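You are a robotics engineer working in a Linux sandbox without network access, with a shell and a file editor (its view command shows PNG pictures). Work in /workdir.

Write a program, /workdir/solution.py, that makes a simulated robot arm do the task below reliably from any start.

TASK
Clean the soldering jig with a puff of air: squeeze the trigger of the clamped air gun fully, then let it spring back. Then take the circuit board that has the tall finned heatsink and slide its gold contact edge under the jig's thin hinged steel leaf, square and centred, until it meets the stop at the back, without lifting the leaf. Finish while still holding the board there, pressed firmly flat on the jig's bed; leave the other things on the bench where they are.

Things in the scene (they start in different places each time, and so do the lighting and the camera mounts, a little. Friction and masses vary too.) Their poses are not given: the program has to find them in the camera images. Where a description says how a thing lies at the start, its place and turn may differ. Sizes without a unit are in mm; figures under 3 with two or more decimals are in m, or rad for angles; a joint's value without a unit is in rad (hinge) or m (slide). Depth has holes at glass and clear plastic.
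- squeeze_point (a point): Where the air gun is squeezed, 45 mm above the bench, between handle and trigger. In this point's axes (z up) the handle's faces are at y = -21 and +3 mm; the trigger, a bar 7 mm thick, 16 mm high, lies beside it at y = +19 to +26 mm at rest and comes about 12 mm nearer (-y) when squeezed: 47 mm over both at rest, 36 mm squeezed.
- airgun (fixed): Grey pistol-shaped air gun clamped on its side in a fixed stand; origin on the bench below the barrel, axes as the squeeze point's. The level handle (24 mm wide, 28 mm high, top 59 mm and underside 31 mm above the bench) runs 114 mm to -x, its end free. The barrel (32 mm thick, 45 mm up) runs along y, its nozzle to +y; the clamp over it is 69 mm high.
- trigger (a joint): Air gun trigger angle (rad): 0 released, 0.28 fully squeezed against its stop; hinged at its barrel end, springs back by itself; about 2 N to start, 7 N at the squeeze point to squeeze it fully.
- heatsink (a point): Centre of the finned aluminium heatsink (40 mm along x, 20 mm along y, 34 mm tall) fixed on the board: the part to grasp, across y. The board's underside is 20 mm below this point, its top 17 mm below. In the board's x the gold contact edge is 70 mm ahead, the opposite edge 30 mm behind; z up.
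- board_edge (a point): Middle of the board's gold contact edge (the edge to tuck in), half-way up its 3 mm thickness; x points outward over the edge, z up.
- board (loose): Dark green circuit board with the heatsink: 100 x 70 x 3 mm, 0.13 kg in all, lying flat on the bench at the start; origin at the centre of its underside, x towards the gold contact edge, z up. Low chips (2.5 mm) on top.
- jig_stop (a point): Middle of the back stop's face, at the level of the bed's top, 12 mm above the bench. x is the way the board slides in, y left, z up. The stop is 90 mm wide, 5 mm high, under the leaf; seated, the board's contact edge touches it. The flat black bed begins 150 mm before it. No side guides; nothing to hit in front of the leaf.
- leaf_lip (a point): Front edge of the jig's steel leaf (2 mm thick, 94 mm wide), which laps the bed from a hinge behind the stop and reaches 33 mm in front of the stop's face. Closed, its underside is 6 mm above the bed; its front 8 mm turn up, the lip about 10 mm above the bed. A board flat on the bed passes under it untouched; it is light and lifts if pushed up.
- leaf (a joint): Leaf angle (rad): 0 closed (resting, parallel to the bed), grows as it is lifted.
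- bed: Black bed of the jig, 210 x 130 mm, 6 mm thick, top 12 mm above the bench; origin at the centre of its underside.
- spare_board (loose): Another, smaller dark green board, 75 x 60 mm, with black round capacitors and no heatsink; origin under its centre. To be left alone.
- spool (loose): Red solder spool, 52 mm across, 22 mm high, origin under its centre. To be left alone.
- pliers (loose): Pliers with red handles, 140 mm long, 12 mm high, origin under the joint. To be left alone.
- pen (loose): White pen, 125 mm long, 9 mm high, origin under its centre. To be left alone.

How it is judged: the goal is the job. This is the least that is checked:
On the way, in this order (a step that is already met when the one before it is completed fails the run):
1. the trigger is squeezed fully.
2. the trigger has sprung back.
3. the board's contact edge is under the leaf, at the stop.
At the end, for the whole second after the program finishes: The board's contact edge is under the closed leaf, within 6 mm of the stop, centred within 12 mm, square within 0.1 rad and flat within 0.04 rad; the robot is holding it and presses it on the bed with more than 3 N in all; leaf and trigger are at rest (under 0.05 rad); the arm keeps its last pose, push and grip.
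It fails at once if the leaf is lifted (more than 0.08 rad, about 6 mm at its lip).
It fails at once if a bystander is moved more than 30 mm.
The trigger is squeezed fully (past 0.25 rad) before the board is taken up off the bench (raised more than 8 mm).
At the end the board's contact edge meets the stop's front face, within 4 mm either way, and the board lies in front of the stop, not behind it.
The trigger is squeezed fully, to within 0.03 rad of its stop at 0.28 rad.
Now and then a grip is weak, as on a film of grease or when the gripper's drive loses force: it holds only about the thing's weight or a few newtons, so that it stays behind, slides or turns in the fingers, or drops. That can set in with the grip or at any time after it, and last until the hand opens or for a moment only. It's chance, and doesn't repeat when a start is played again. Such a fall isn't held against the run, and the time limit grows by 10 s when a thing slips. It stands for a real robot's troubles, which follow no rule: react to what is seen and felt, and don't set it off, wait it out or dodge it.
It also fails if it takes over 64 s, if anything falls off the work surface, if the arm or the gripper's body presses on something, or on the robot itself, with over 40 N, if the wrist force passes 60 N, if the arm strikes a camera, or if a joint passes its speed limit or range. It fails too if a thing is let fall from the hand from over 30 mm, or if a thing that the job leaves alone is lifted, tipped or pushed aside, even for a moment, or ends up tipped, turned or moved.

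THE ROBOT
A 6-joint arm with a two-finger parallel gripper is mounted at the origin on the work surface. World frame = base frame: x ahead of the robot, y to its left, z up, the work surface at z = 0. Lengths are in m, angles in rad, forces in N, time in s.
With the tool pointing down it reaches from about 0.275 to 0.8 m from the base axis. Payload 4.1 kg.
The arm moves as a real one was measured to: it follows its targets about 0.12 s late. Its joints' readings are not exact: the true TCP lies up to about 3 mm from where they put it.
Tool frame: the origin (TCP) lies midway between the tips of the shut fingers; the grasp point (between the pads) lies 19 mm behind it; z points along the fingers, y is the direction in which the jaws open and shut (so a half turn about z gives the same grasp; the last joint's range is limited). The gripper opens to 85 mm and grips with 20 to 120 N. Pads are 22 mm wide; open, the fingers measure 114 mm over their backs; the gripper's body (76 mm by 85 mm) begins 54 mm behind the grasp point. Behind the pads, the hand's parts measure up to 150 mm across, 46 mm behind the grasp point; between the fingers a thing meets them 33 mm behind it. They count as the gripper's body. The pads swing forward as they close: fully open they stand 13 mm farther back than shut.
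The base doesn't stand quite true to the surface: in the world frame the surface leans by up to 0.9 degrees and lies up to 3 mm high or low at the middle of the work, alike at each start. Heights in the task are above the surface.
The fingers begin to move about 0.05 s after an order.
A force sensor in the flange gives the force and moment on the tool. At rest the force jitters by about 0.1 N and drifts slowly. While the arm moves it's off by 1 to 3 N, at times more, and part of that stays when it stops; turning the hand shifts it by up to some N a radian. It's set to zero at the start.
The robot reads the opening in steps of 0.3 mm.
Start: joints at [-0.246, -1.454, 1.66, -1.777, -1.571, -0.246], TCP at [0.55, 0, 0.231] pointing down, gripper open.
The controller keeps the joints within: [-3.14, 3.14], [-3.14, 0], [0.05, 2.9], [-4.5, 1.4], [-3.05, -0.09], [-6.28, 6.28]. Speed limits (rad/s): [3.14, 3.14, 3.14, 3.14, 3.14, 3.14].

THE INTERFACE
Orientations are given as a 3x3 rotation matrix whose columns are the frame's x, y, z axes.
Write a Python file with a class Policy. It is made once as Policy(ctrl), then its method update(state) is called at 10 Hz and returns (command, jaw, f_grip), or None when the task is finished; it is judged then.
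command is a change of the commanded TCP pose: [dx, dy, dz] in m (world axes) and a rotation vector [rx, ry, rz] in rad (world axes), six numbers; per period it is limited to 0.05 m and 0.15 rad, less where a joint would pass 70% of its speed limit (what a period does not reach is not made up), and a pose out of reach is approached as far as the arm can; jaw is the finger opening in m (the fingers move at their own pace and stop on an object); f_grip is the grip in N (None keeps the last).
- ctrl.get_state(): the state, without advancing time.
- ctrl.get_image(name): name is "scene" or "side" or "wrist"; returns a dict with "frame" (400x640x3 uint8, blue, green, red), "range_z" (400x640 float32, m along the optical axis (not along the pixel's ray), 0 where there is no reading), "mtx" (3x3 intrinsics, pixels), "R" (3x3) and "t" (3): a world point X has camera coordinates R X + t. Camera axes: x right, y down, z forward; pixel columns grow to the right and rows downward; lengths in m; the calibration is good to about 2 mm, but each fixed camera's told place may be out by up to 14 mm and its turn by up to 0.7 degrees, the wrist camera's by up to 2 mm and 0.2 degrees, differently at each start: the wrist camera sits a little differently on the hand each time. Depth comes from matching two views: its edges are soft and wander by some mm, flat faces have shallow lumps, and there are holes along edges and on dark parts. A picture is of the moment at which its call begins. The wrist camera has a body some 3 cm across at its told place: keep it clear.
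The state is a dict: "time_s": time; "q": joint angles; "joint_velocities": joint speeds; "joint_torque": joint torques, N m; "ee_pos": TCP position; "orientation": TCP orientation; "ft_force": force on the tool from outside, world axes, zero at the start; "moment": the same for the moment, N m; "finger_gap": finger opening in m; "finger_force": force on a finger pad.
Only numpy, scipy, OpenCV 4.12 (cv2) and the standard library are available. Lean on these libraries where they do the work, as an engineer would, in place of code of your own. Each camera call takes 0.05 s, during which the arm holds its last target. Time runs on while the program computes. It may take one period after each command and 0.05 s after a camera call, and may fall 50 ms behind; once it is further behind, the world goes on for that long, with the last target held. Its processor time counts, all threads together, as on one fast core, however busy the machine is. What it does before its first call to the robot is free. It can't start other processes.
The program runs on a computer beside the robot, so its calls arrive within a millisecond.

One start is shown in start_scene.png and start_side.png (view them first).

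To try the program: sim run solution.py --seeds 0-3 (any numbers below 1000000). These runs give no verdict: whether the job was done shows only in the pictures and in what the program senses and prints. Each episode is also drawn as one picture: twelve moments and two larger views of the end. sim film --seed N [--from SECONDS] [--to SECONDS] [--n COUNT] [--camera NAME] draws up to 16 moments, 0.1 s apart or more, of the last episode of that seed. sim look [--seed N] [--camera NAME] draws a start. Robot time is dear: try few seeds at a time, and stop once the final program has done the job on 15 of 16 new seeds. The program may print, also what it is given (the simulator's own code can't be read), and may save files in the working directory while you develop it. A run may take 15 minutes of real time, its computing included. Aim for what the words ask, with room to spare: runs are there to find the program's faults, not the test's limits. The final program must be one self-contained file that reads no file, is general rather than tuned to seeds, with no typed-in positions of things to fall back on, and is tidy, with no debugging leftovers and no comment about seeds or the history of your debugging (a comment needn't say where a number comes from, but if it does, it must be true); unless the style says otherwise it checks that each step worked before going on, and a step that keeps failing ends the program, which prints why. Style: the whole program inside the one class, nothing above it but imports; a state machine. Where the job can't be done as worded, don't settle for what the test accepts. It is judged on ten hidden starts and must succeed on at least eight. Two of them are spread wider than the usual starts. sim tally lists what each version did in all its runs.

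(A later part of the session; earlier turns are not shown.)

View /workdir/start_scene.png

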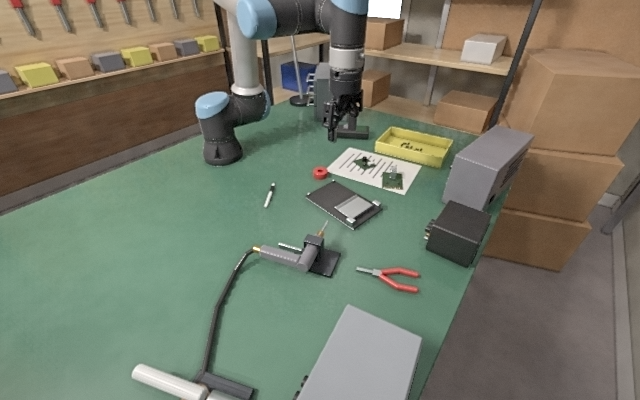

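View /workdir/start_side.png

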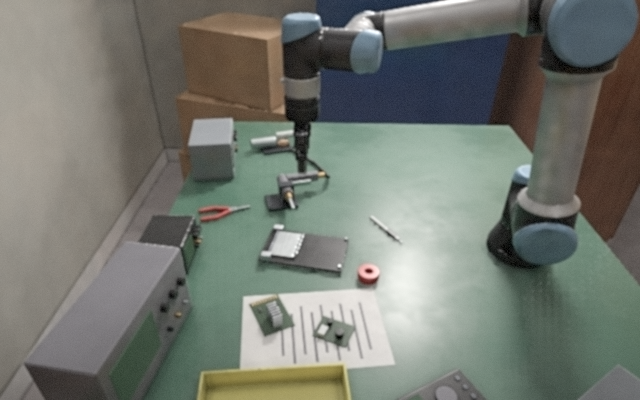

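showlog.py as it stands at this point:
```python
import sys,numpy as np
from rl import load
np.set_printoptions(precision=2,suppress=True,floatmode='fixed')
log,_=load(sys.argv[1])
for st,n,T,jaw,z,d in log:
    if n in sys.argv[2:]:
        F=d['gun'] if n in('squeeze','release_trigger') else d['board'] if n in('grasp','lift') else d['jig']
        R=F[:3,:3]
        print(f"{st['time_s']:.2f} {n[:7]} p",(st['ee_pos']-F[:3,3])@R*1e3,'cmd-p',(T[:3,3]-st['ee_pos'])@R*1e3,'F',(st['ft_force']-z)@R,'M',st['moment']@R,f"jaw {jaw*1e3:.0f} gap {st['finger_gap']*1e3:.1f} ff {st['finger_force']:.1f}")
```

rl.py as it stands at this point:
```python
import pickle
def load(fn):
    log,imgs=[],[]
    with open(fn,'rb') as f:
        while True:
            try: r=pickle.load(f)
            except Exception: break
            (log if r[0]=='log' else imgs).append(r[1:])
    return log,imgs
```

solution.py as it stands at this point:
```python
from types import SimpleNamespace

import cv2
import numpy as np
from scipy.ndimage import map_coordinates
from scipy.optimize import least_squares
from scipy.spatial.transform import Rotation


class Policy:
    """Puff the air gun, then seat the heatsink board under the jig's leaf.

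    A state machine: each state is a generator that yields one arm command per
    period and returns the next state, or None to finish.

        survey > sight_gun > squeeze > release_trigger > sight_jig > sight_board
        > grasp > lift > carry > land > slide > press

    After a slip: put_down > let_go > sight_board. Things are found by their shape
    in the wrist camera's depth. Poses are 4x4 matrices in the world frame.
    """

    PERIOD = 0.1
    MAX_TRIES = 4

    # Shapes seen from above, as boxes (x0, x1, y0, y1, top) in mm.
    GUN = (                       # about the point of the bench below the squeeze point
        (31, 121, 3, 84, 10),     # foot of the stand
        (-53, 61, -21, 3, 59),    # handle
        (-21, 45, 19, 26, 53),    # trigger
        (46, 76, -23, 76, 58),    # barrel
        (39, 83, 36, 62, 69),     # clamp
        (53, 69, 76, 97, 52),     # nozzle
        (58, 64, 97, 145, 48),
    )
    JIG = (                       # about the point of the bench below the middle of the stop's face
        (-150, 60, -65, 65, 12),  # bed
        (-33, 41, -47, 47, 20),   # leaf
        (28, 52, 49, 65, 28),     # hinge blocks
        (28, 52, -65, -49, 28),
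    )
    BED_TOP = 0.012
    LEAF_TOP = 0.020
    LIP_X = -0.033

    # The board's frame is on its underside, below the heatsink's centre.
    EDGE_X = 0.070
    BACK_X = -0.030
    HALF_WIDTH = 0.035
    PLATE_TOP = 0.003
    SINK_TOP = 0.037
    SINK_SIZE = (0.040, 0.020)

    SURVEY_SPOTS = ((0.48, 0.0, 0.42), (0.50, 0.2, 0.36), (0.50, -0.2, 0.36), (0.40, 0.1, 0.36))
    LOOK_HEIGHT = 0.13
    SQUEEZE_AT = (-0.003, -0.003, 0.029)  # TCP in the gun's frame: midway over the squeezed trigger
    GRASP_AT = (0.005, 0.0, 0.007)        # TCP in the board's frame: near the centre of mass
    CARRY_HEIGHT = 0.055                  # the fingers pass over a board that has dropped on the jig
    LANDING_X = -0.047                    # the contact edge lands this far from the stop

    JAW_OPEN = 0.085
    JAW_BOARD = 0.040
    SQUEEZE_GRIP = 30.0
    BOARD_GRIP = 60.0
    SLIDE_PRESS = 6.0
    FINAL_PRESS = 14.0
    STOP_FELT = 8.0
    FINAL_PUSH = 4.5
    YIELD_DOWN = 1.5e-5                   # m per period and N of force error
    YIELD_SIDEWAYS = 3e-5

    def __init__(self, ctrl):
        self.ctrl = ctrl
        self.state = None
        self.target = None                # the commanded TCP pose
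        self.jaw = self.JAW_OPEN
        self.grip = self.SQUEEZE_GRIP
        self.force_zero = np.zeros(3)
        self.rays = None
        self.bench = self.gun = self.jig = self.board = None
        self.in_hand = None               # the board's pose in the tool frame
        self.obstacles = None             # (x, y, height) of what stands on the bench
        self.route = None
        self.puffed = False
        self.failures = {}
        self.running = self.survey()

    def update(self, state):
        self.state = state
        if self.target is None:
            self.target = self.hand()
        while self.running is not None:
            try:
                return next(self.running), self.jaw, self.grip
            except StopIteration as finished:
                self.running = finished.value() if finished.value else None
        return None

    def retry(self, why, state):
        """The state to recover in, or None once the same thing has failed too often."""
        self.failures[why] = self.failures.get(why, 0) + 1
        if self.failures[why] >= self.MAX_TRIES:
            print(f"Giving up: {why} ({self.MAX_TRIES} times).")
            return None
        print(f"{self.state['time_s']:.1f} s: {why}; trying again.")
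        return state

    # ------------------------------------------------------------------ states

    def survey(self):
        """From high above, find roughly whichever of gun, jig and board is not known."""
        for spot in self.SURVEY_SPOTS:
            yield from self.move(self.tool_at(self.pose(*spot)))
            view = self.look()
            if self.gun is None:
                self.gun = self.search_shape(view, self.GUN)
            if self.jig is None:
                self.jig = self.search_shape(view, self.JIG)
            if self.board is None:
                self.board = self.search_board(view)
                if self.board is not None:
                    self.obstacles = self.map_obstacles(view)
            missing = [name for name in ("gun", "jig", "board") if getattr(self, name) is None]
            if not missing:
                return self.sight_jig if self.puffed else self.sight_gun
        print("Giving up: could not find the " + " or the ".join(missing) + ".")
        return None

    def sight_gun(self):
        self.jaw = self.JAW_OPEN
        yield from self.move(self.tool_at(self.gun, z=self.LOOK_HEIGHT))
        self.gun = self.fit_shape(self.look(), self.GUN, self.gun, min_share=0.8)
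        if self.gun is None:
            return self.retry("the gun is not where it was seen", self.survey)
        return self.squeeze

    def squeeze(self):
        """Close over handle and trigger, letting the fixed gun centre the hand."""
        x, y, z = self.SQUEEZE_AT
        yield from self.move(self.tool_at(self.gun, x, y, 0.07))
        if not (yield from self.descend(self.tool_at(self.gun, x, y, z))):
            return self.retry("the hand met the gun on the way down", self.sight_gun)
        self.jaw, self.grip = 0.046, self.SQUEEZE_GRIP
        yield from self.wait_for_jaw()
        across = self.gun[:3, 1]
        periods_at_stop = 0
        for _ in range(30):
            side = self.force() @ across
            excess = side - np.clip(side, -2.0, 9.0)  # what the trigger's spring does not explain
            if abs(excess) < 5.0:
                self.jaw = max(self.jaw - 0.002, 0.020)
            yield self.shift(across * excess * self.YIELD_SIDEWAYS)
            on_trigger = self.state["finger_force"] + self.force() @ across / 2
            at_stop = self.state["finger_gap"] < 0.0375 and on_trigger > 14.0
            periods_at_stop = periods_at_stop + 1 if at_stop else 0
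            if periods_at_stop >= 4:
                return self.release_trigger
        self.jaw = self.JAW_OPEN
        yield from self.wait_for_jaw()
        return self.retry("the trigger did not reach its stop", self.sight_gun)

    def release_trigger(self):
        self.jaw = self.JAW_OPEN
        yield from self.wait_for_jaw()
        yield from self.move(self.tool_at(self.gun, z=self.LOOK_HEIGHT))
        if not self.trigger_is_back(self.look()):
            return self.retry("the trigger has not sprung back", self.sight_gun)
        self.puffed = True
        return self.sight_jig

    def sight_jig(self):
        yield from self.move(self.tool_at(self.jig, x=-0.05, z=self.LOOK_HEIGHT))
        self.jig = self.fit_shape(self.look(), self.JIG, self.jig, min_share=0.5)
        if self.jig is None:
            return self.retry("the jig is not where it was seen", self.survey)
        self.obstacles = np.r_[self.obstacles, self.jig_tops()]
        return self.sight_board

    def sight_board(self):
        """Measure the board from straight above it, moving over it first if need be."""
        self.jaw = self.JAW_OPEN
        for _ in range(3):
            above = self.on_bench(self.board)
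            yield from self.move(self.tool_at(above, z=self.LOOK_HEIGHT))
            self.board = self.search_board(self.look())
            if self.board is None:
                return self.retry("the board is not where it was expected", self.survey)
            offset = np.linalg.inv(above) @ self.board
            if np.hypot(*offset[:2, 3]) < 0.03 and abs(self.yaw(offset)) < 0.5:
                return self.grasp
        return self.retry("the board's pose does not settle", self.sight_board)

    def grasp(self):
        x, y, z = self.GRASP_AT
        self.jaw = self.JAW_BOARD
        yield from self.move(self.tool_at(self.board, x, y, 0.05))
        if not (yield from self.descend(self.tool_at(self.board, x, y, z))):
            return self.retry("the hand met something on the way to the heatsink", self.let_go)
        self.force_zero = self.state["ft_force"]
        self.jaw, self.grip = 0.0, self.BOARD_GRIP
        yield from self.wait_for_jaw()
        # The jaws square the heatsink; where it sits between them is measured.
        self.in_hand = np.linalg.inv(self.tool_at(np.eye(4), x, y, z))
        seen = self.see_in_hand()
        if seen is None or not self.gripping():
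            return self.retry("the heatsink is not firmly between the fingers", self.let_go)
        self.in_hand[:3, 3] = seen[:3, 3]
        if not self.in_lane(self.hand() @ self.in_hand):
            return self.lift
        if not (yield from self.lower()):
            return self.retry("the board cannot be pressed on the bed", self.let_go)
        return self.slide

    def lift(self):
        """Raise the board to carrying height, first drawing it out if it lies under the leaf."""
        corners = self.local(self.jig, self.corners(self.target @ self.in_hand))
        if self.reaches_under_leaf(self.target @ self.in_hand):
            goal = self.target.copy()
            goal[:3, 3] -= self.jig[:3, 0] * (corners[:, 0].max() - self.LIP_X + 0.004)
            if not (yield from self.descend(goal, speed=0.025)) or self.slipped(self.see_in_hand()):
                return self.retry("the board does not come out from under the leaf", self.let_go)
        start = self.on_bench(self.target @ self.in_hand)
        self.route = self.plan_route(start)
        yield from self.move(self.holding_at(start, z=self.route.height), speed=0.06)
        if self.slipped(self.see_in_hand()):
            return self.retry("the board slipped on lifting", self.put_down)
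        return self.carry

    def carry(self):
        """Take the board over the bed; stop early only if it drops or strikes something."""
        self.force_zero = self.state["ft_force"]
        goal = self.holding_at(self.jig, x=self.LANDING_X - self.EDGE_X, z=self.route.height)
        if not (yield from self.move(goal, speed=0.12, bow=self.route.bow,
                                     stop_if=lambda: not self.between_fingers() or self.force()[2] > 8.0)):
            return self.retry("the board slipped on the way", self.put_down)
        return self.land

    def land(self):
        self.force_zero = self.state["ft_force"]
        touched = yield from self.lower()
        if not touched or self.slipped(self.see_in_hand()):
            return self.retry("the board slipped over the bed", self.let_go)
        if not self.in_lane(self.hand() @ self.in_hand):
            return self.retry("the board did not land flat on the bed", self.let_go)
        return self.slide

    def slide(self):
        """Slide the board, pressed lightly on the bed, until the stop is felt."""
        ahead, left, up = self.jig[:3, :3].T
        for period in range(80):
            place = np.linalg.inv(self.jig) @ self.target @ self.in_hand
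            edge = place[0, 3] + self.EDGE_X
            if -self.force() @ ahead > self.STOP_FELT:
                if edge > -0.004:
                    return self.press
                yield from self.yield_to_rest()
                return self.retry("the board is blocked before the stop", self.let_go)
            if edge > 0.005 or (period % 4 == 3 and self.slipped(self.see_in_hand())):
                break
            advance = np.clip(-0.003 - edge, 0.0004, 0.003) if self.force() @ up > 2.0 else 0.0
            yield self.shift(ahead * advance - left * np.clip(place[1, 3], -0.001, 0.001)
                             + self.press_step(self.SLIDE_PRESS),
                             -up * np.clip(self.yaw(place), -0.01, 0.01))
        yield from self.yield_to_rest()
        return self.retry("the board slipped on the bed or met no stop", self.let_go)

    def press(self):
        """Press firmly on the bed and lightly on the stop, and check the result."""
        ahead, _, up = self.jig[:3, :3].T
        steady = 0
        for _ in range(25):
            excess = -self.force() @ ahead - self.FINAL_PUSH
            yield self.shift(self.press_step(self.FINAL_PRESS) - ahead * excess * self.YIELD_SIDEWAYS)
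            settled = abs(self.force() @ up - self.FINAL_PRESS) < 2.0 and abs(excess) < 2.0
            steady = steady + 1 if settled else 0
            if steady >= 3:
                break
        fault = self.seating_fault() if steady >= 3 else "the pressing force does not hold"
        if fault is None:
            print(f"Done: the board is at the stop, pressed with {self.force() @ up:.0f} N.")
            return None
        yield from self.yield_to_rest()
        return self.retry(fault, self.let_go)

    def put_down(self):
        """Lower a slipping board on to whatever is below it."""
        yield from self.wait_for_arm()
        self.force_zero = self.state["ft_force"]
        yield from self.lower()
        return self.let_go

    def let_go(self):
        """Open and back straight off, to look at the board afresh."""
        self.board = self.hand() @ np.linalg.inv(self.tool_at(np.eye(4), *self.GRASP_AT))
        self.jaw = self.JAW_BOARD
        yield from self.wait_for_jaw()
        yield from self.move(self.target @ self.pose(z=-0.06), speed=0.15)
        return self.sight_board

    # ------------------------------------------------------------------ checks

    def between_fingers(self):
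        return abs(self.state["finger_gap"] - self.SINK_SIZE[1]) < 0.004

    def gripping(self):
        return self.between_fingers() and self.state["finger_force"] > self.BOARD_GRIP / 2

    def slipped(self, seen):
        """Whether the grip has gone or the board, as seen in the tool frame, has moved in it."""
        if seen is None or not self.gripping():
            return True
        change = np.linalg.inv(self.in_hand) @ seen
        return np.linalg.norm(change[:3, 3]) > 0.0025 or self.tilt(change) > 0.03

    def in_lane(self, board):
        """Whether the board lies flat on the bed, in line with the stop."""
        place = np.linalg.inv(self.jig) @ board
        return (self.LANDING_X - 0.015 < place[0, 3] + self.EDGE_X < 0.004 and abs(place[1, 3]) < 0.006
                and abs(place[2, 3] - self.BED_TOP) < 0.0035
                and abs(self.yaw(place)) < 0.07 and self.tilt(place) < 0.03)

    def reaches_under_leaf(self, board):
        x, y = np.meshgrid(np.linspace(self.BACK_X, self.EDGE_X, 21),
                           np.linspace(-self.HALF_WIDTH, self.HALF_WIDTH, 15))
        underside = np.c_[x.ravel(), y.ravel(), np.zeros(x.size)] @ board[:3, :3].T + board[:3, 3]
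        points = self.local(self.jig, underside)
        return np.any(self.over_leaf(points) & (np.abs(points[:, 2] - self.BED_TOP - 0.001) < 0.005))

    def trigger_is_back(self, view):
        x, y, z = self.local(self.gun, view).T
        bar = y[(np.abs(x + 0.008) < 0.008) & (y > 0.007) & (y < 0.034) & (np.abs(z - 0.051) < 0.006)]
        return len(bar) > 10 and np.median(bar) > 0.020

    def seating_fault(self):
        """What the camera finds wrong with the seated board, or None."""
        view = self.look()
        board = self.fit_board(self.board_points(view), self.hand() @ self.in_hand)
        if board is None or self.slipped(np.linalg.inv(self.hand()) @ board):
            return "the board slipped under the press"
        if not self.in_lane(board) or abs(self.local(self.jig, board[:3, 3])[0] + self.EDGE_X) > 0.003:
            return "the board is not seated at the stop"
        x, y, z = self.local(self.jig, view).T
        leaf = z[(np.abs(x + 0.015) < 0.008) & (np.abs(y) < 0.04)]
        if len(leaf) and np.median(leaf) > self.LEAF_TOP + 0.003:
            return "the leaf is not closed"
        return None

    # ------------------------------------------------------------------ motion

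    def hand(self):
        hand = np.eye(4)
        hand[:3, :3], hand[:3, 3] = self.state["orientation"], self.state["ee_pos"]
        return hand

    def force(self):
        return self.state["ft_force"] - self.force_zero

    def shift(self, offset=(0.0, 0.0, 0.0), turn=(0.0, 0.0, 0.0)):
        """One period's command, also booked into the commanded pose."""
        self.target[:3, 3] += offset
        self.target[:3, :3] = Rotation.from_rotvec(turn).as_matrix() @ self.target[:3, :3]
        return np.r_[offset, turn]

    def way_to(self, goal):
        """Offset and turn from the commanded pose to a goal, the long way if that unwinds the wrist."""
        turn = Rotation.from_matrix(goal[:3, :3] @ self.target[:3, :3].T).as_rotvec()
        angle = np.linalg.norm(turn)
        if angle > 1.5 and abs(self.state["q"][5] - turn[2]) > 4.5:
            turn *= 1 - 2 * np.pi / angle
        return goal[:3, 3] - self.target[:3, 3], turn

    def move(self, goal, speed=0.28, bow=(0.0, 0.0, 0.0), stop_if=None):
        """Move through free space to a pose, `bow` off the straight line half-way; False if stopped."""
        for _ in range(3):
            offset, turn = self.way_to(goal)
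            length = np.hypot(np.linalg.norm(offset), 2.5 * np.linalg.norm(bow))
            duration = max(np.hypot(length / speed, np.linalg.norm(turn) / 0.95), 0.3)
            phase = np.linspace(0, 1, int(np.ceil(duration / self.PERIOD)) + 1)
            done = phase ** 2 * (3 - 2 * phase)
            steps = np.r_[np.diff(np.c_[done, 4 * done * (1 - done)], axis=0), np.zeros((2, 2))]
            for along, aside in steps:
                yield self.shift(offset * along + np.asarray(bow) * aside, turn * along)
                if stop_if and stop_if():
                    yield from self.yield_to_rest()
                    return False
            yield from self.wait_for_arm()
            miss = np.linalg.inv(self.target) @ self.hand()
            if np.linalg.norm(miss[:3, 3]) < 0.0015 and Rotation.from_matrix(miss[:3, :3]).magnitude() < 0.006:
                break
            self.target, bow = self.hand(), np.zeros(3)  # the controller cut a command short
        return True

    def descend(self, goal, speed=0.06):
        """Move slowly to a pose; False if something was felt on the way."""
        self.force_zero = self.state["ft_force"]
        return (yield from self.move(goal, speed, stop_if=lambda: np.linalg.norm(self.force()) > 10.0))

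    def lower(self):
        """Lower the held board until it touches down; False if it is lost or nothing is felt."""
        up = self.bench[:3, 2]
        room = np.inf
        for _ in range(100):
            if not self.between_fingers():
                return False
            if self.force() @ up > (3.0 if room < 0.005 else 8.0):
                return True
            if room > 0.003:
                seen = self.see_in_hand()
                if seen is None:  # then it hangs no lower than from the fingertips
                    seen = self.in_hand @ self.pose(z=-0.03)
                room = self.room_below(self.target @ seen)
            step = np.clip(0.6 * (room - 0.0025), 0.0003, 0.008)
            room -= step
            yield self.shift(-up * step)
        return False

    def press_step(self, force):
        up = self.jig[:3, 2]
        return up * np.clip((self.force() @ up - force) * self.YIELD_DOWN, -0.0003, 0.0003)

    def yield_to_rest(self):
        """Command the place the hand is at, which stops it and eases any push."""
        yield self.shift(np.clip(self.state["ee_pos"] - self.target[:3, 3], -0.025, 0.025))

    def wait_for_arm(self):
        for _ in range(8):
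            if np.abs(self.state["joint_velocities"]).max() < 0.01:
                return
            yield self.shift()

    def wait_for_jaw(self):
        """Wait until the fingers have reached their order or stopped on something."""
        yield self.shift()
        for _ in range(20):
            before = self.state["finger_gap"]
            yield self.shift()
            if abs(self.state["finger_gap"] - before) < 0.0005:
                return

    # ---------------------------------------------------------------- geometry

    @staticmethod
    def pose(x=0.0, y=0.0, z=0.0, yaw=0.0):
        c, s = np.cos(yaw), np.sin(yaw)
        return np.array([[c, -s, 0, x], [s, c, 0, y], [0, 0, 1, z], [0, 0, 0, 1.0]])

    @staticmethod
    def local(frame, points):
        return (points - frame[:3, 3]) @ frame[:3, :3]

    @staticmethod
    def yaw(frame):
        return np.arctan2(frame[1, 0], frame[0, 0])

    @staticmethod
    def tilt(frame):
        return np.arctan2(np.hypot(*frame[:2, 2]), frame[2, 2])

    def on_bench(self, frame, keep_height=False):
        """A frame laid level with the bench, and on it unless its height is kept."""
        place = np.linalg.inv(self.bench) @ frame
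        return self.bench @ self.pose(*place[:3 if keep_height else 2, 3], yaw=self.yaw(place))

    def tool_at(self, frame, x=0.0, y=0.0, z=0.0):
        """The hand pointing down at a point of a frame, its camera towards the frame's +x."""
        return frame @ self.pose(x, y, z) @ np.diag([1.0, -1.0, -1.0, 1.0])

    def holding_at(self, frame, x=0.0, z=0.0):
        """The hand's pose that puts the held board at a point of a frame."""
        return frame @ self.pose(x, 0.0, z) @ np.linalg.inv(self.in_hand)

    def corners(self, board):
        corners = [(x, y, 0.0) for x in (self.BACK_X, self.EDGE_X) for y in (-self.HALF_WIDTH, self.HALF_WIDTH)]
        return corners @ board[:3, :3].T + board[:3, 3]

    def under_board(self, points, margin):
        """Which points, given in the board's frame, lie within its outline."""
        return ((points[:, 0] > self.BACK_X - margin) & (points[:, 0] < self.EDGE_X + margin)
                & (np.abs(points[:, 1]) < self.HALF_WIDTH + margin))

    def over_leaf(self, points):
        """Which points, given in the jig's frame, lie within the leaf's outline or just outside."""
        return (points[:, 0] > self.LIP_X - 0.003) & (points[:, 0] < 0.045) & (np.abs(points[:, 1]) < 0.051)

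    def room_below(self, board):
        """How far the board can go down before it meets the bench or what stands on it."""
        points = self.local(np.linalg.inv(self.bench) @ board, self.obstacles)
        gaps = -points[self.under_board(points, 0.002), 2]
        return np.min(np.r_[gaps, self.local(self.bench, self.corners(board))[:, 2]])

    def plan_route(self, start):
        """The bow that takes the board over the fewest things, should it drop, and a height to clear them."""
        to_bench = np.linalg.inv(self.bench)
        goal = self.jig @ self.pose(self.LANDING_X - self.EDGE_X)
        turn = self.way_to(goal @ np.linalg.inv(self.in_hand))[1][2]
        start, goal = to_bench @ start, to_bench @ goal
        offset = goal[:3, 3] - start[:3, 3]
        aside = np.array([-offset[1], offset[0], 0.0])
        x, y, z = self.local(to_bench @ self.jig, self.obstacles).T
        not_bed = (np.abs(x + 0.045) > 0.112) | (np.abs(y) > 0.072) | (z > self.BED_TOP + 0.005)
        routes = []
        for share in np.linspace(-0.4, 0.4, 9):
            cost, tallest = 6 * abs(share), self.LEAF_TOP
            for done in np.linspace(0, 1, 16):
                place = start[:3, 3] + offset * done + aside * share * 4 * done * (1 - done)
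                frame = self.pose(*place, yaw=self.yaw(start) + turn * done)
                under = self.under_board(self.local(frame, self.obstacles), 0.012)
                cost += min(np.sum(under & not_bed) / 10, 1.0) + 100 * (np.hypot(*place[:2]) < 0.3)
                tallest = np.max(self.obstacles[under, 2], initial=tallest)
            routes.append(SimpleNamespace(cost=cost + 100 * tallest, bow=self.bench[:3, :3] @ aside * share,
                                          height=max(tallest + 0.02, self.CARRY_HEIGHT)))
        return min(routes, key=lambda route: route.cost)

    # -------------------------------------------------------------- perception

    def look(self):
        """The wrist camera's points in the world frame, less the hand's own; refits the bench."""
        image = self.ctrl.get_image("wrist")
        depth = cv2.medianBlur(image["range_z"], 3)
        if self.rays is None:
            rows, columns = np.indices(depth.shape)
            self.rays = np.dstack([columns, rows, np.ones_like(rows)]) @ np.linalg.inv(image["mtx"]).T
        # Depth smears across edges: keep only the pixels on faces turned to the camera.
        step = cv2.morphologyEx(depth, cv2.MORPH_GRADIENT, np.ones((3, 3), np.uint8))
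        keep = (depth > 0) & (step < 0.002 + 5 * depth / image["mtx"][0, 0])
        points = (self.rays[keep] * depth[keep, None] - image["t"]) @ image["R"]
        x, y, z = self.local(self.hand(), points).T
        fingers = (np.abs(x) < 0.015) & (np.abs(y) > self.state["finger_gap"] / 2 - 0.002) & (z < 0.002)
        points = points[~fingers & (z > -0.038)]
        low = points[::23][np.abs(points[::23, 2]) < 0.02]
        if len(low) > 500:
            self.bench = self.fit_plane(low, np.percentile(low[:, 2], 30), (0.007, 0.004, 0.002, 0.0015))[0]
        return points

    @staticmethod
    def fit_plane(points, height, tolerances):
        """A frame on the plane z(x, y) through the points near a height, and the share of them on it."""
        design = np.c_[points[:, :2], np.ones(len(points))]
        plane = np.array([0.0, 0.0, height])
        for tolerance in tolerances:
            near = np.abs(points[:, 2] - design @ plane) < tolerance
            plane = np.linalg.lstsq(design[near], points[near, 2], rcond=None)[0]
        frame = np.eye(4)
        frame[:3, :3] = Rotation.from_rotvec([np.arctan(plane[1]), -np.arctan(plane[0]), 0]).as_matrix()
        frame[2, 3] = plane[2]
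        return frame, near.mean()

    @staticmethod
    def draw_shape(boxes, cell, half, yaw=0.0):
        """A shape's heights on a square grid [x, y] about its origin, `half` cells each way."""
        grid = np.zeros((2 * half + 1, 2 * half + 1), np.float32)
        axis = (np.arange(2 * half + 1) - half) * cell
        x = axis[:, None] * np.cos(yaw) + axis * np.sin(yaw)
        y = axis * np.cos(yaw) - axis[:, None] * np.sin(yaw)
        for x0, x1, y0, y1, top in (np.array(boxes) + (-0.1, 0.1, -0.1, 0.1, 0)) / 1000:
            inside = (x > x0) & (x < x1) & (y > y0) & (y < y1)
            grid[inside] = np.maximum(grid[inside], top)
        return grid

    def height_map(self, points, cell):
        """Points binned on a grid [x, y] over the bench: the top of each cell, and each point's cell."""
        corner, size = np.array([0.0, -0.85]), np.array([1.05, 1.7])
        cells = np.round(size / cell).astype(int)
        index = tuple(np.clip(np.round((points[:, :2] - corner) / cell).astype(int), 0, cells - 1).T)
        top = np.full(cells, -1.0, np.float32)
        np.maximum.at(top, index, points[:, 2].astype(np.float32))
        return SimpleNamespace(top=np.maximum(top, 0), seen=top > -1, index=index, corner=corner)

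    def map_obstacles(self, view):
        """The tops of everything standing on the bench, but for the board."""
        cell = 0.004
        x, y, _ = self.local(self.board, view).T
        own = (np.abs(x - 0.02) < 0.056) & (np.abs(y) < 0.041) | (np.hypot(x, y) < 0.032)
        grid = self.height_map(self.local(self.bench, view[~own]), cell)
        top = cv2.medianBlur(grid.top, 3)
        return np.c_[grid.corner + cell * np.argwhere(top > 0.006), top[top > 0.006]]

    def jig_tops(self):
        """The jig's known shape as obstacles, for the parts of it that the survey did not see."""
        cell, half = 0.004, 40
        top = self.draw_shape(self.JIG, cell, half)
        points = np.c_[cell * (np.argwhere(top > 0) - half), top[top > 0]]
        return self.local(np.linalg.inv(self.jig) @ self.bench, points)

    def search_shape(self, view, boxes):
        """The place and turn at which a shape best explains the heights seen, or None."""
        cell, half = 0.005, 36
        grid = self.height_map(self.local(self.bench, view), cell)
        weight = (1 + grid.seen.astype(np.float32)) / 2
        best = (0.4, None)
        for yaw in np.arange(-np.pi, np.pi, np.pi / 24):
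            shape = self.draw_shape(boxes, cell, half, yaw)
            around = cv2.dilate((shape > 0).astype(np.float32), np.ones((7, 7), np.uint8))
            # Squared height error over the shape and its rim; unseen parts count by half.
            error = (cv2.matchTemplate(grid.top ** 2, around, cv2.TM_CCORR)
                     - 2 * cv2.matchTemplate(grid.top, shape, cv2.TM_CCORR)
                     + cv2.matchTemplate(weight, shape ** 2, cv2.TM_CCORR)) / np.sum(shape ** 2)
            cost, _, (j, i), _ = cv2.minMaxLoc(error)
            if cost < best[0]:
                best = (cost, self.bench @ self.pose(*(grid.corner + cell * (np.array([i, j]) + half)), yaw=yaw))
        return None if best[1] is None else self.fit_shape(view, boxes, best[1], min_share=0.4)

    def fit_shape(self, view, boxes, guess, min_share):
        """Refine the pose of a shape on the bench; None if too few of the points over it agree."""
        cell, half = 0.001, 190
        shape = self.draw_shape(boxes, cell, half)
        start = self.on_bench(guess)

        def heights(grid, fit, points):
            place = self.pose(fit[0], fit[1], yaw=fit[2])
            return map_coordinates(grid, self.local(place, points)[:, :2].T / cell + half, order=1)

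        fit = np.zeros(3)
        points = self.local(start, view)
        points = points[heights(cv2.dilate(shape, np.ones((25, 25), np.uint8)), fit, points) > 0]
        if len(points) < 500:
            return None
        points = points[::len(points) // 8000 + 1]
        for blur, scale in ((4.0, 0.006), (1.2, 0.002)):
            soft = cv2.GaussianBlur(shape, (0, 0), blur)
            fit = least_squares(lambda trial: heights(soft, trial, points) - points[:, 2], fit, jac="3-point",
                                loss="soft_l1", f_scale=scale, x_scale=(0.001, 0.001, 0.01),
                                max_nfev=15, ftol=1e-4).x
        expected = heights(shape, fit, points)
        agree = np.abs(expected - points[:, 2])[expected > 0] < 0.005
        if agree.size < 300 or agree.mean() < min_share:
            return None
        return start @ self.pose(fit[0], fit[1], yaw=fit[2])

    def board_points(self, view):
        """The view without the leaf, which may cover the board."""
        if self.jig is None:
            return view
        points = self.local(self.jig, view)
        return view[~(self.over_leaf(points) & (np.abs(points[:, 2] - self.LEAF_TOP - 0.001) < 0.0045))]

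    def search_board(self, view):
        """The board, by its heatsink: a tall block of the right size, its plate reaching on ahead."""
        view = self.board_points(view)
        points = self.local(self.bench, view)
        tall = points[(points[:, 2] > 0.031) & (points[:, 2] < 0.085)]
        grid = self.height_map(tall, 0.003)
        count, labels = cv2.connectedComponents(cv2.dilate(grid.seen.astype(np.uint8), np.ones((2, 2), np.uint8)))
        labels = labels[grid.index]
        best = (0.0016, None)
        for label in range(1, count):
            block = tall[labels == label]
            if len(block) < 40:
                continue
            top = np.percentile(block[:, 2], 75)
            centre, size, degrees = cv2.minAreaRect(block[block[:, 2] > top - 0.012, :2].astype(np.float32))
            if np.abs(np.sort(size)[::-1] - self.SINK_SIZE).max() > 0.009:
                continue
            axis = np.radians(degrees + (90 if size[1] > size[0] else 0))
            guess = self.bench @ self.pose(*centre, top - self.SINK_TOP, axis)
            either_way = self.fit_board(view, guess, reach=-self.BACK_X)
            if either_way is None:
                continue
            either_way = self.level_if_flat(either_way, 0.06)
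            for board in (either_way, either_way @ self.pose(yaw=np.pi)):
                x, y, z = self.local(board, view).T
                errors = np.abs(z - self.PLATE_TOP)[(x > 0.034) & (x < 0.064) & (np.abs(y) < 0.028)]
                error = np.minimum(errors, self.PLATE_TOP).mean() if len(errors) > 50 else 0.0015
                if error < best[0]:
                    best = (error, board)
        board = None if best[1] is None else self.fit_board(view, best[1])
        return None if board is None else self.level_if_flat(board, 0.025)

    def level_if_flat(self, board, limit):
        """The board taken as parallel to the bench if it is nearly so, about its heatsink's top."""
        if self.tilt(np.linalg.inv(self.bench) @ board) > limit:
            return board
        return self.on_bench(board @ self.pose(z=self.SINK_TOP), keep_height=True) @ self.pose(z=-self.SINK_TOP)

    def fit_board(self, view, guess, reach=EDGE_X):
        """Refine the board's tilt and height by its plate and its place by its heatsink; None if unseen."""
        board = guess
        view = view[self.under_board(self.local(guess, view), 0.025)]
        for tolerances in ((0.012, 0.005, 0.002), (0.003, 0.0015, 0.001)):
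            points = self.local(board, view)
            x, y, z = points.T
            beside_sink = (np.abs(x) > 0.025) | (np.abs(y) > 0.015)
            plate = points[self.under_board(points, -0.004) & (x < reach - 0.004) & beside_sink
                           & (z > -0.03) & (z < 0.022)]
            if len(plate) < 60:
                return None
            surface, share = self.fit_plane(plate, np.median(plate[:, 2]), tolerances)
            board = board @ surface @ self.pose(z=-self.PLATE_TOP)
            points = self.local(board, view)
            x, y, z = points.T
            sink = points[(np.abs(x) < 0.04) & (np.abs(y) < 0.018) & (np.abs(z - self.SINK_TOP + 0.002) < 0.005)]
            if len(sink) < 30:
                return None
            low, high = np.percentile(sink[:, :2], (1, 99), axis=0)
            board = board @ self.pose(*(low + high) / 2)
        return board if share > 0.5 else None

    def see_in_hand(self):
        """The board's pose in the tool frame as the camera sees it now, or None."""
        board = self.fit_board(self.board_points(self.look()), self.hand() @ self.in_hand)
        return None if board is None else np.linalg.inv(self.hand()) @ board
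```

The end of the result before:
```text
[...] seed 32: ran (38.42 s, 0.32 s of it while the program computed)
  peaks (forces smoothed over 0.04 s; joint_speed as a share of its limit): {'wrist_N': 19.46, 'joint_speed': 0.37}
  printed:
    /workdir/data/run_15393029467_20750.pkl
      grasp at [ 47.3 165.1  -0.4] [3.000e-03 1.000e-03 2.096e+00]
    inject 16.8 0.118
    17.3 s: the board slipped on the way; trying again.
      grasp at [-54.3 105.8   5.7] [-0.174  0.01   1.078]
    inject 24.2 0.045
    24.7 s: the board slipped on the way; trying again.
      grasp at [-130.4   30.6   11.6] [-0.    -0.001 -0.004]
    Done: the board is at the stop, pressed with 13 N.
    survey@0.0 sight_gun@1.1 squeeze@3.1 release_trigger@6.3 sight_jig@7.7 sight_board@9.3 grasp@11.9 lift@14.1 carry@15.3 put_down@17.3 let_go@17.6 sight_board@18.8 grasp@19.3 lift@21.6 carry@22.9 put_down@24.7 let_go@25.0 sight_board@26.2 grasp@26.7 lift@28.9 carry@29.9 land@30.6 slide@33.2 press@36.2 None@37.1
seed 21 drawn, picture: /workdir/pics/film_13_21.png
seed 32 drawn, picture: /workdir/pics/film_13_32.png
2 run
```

```bash
cd /workdir; python3 showlog.py data/run_15392990633_20749.pkl lift put_down | cut -c1-170 | awk '$1>28 && $1<36'; cat > off2.py <<'E'
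import sys, numpy as np
from solution import Policy
from rl import load
from scipy.spatial.transform import Rotation as Ro
np.set_printoptions(precision=3,suppress=True)
class C:
    def get_image(s,n): return s.m
c=C();p=Policy(c)
def f(T): return None if T is None else (T[:3,3]*1e3,Ro.from_matrix(T[:3,:3]).as_euler('xyz'))
log,imgs=load(sys.argv[1])
for st,n,m,d in imgs:
    c.m=m;p.state=st;p.__dict__.update(d)
    if n in('grasp','lift','press'):
        s=p.see_in_hand();print(round(st['time_s'],1),n,None if s is None else f(np.linalg.inv(p.in_hand)@s),st['finger_gap'],round(st['finger_force'],1))
E
python3 off2.py data/run_15392990633_20749.pkl; sim film --seed 21 --from 28.3 --to 35.5 --n 16 --camera wrist
```

```text
28.81 lift p [5.16 0.05 7.16] cmd-p [-0.16 -0.05  1.70] F [-0.08 -0.25  2.42] M [ 0.03  0.01 -0.01] jaw 0 gap 19.0 ff 60.6
28.96 lift p [ 4.92 -0.02  7.29] cmd-p [0.09 0.02 6.50] F [-0.13  0.01 -1.32] M [ 0.04  0.00 -0.01] jaw 0 gap 19.8 ff 6.6
29.06 lift p [ 4.90 -0.04  9.19] cmd-p [ 0.14  0.04 11.54] F [-0.32 -0.07 -1.45] M [ 0.06 -0.01 -0.01] jaw 0 gap 19.8 ff 5.6
29.16 lift p [ 4.93 -0.05 13.63] cmd-p [ 0.13  0.03 15.07] F [-0.05 -0.07 -0.98] M [ 0.03  0.00 -0.01] jaw 0 gap 19.8 ff 4.8
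29.26 lift p [ 4.98 -0.03 20.13] cmd-p [ 0.09  0.01 16.53] F [-0.22 -0.13 -0.64] M [ 0.00 -0.02 -0.01] jaw 0 gap 19.8 ff 3.8
29.36 lift p [ 5.05 -0.01 27.77] cmd-p [ 0.04 -0.01 15.85] F [-0.63 -0.13 -1.59] M [-0.01 -0.01 -0.02] jaw 0 gap 19.8 ff 5.5
29.46 lift p [ 5.10 -0.01 35.51] cmd-p [-0.00 -0.02 13.03] F [-0.43  0.16 -1.03] M [ 0.01 -0.01 -0.01] jaw 0 gap 19.5 ff 5.6
29.56 lift p [ 5.17  0.01 42.39] cmd-p [-0.07 -0.03  8.01] F [-0.42 -0.85 -0.14] M [ 0.00 -0.03 -0.00] jaw 0 gap 7.7 ff 0.0
29.66 lift p [ 5.21  0.02 47.35] cmd-p [-0.11 -0.04  3.05] F [ 0.30  0.20 -0.78] M [-0.00 -0.03 -0.02] jaw 0 gap 0.0 ff 0.0
29.76 lift p [ 5.20  0.01 49.73] cmd-p [-0.10 -0.03  0.67] F [-0.03  0.21 -0.72] M [-0.01 -0.02 -0.01] jaw 0 gap 0.0 ff 0.0
33.86 lift p [5.15 0.05 7.16] cmd-p [-0.15 -0.05  1.71] F [ 0.07 -0.07  2.40] M [ 0.02  0.06 -0.00] jaw 0 gap 19.0 ff 60.9
34.01 lift p [ 4.92 -0.03  7.28] cmd-p [0.10 0.03 6.50] F [ 0.08 -0.04 -1.78] M [ 0.00 -0.00 -0.01] jaw 0 gap 19.8 ff 17.5
34.11 lift p [ 4.84 -0.08  9.13] cmd-p [ 0.19  0.06 11.59] F [-0.18  0.02 -1.77] M [-0.01 -0.00 -0.02] jaw 0 gap 19.8 ff 17.2
34.21 lift p [ 4.86 -0.07 13.57] cmd-p [ 0.18  0.05 15.12] F [ 0.64  0.07 -2.75] M [ 0.01 -0.01  0.00] jaw 0 gap 19.8 ff 17.2
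34.31 lift p [ 4.91 -0.06 20.07] cmd-p [ 0.15  0.02 16.59] F [ 0.54 -1.21 -2.94] M [-0.02 -0.01  0.01] jaw 0 gap 19.8 ff 17.2
34.41 lift p [ 4.98 -0.04 27.69] cmd-p [ 0.09 -0.00 15.92] F [ 0.06 -0.82 -2.67] M [-0.03 -0.03 -0.02] jaw 0 gap 19.8 ff 17.2
34.51 lift p [ 5.04 -0.04 35.45] cmd-p [ 0.04 -0.01 13.08] F [ 0.44 -0.64 -2.27] M [-0.00 -0.02 -0.00] jaw 0 gap 19.8 ff 17.2
34.61 lift p [ 5.08 -0.04 42.31] cmd-p [ 0.00 -0.02  8.08] F [ 0.03 -0.36 -1.85] M [-0.00 -0.00 -0.02] jaw 0 gap 19.8 ff 17.2
34.71 lift p [ 5.12 -0.03 47.25] cmd-p [-0.03 -0.02  3.14] F [ 0.33 -0.28 -1.39] M [-0.02 -0.03 -0.01] jaw 0 gap 19.8 ff 17.2
34.81 lift p [ 5.10 -0.05 49.62] cmd-p [-0.02 -0.00  0.76] F [ 0.38 -0.38 -1.55] M [-0.02 -0.03 -0.02] jaw 0 gap 19.8 ff 17.2
34.91 put_dow p [-117.75   24.12   61.79] cmd-p [ 0.04  0.01 -7.81] F [0.00 0.00 0.00] M [-0.01 -0.01 -0.01] jaw 0 gap 19.8 ff 17.2
35.11 put_dow p [-117.59   24.16   60.58] cmd-p [ -0.11  -0.02 -14.60] F [ 0.43 -0.36  0.88] M [ 0.01 -0.03  0.01] jaw 0 gap 19.8 ff 17.2
35.26 put_dow p [-117.75   24.15   53.32] cmd-p [  0.04  -0.01 -15.34] F [1.13 0.71 1.70] M [ 0.01  0.00 -0.01] jaw 0 gap 19.8 ff 17.2
35.41 put_dow p [-117.72   24.13   45.39] cmd-p [  0.01   0.01 -15.41] F [0.72 0.18 0.77] M [ 0.00  0.00 -0.02] jaw 0 gap 19.8 ff 17.2
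35.56 put_dow p [-117.73   24.14   37.39] cmd-p [  0.02   0.01 -10.65] F [0.85 0.43 1.46] M [ 0.03 -0.00 -0.00] jaw 0 gap 19.8 ff 17.2
35.71 put_dow p [-117.82   24.12   30.23] cmd-p [ 0.12  0.03 -4.73] F [-0.00  0.68  1.11] M [0.02 0.02 0.00] jaw 0 gap 19.8 ff 17.2
35.86 put_dow p [-117.84   24.12   26.81] cmd-p [ 0.13  0.02 -1.82] F [0.72 0.06 0.22] M [ 0.01 -0.01  0.00] jaw 0 gap 19.8 ff 17.2
14.4 grasp (array([ 0.342, -0.788, -0.048]), array([-0.   , -0.002,  0.   ])) 0.019018 62.8
15.7 lift (array([-0.001, -0.002, -0.034]), array([ 0.   , -0.003, -0.   ])) 0.019018 62.4
22.3 grasp (array([-0.033, -0.447, -0.053]), array([-0.004, -0.003,  0.   ])) 0.019018 61.9
23.4 lift (array([-0.139, -0.076, -0.043]), array([-0.003, -0.004,  0.   ])) 0.019018 61.5
28.8 grasp (array([ 0.447, -0.705, -0.082]), array([-0.003, -0.001,  0.   ])) 0.019018 60.6
29.9 lift None 0.0 0.0
33.9 grasp (array([ 0.359, -0.879, -0.078]), array([-0.002, -0.001,  0.   ])) 0.019018 60.9
34.9 lift (array([-0.09 ,  0.215,  0.1  ]), array([-0.002, -0.002,  0.   ])) 0.019789 17.2
42.3 grasp (array([ 0.409, -0.487, -0.093]), array([-0.001, -0.   ,  0.   ])) 0.019018 61.3
43.3 lift None 0.0 0.0
47.2 grasp (array([ 0.595, -0.361, -0.096]), array([-0.002, -0.001,  0.   ])) 0.019275 60.4
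48.3 lift (array([ 0.157,  0.027, -0.021]), array([-0.002, -0.002,  0.   ])) 0.019275 60.0
picture: /workdir/pics/part_3_21.png
```

```bash
cd /workdir; python3 - <<'E'
s=open('solution.py').read()
def rep(a,b,n=1):
    global s
    assert s.count(a)==n,a
    s=s.replace(a,b)
rep("MAX_TRIES = 4","MAX_TRIES = 6")
rep("self.descend(","self.move_gently(",3)
rep("def descend(","def move_gently(")
rep("""        yield from self.move(self.holding_at(start, z=self.route.height), speed=0.06)
        if self.slipped(self.see_in_hand()):
""","""        raised = yield from self.move(self.holding_at(start, z=self.route.height), speed=0.06,
                                      stop_if=lambda: not self.gripping())
        if not raised or self.slipped(self.see_in_hand()):
""")
rep("""        corners = self.local(self.jig, self.corners(self.target @ self.in_hand))
        if self.reaches_under_leaf(self.target @ self.in_hand):
""","""        if self.reaches_under_leaf(self.target @ self.in_hand):
            corners = self.local(self.jig, self.corners(self.target @ self.in_hand))
""")
rep("room = self.room_below(self.target @ seen)","room = max(self.room_below(self.target @ seen), 0.0)")
rep("""            room -= step
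""","""            room -= step
            if room < -0.006:
                break
""")
rep("""        self.gun = self.fit_shape(self.look(), self.GUN, self.gun, min_share=0.8)
        if self.gun is None:
""","""        view = self.look()
        self.gun = self.fit_shape(view, self.GUN, self.gun, min_share=0.8)
        if self.gun is None:
            self.gun = self.search_shape(view, self.GUN)
""")
rep("""        self.jig = self.fit_shape(self.look(), self.JIG, self.jig, min_share=0.5)
        if self.jig is None:
""","""        view = self.look()
        self.jig = self.fit_shape(view, self.JIG, self.jig, min_share=0.5)
        if self.jig is None:
            self.jig = self.search_shape(view, self.JIG)
""")
open('solution.py','w').write(s)
E
rm data/run_*; cat solution.py devtail.py > dev.py; sim run dev.py --seeds 20,24,27,29,30,10
```

```text
seed 20: ran (27.82 s, 0.47 s of it while the program computed)
  peaks (forces smoothed over 0.04 s; joint_speed as a share of its limit): {'wrist_N': 19.23, 'joint_speed': 0.5}
  printed:
    /workdir/data/run_15545703476_26764.pkl
    Done: the board is at the stop, pressed with 12 N.
    survey@0.0 sight_gun@1.1 squeeze@3.6 release_trigger@6.7 sight_jig@8.1 sight_board@10.3 grasp@13.0 lift@15.1 carry@16.4 land@19.6 slide@22.3 press@25.5 None@26.5
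seed 24: ran (27.27 s, 0.47 s of it while the program computed)
  peaks (forces smoothed over 0.04 s; joint_speed as a share of its limit): {'wrist_N': 18.29, 'joint_speed': 0.49}
  printed:
    /workdir/data/run_15545816571_26766.pkl
    Done: the board is at the stop, pressed with 13 N.
    survey@0.0 sight_gun@1.1 squeeze@3.2 release_trigger@6.7 sight_jig@8.1 sight_board@9.2 grasp@12.5 lift@14.5 carry@15.8 land@19.6 slide@22.2 press@25.0 None@25.9
seed 27: ran (28.01 s, 0.51 s of it while the program computed)
  peaks (forces smoothed over 0.04 s; joint_speed as a share of its limit): {'wrist_N': 16.14, 'joint_speed': 0.47}
  printed:
    /workdir/data/run_15545700657_26767.pkl
    Done: the board is at the stop, pressed with 13 N.
    survey@0.0 sight_gun@1.1 squeeze@3.6 release_trigger@6.5 sight_jig@7.9 sight_board@9.3 grasp@12.1 lift@14.3 carry@15.5 land@20.1 slide@22.7 press@25.6 None@26.7
seed 29: ran (27.31 s, 0.21 s of it while the program computed)
  peaks (forces smoothed over 0.04 s; joint_speed as a share of its limit): {'wrist_N': 19.36, 'joint_speed': 0.4}
  printed:
    /workdir/data/run_15545945005_26765.pkl
    Done: the board is at the stop, pressed with 12 N.
    survey@0.0 sight_gun@1.1 squeeze@3.6 release_trigger@6.6 sight_jig@8.0 sight_board@10.5 grasp@13.0 lift@15.3 carry@16.5 land@19.1 slide@21.8 press@24.8 None@26.0
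seed 30: ran (26.61 s, 0.51 s of it while the program computed)
  peaks (forces smoothed over 0.04 s; joint_speed as a share of its limit): {'wrist_N': 21.98, 'joint_speed': 0.51}
  printed:
    /workdir/data/run_15579961138_31565.pkl
    Done: the board is at the stop, pressed with 13 N.
    survey@0.0 sight_gun@1.1 squeeze@3.2 release_trigger@6.2 sight_jig@7.6 sight_board@8.8 grasp@11.2 lift@13.4 carry@14.6 land@18.4 slide@21.1 press@24.1 None@25.3
seed 10: ran (38.63 s, 0.48 s of it while the program computed)
  peaks (forces smoothed over 0.04 s; joint_speed as a share of its limit): {'wrist_N': 21.89, 'joint_speed': 0.3}
  printed:
    /workdir/data/run_15581563209_31666.pkl
    16.0 s: the board slipped on lifting; trying again.
    29.3 s: the board slipped over the bed; trying again.
    Done: the board is at the stop, pressed with 13 N.
    survey@0.0 sight_gun@2.6 squeeze@4.9 release_trigger@8.2 sight_jig@9.6 sight_board@11.1 grasp@13.0 lift@15.1 put_down@16.0 let_go@18.6 sight_board@19.7 grasp@20.4 lift@22.4 carry@23.7 land@26.8 let_go@29.3 sight_board@30.4 grasp@31.0 slide@33.3 press@36.2 None@37.3
seed 10 drawn, picture: /workdir/pics/film_19_10.png
seed 20 drawn, picture: /workdir/pics/film_19_20.png
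seed 24 drawn, picture: /workdir/pics/film_19_24.png
seed 27 drawn, picture: /workdir/pics/film_19_27.png
seed 29 drawn, picture: /workdir/pics/film_19_29.png
seed 30 drawn, picture: /workdir/pics/film_19_30.png
6 run
```

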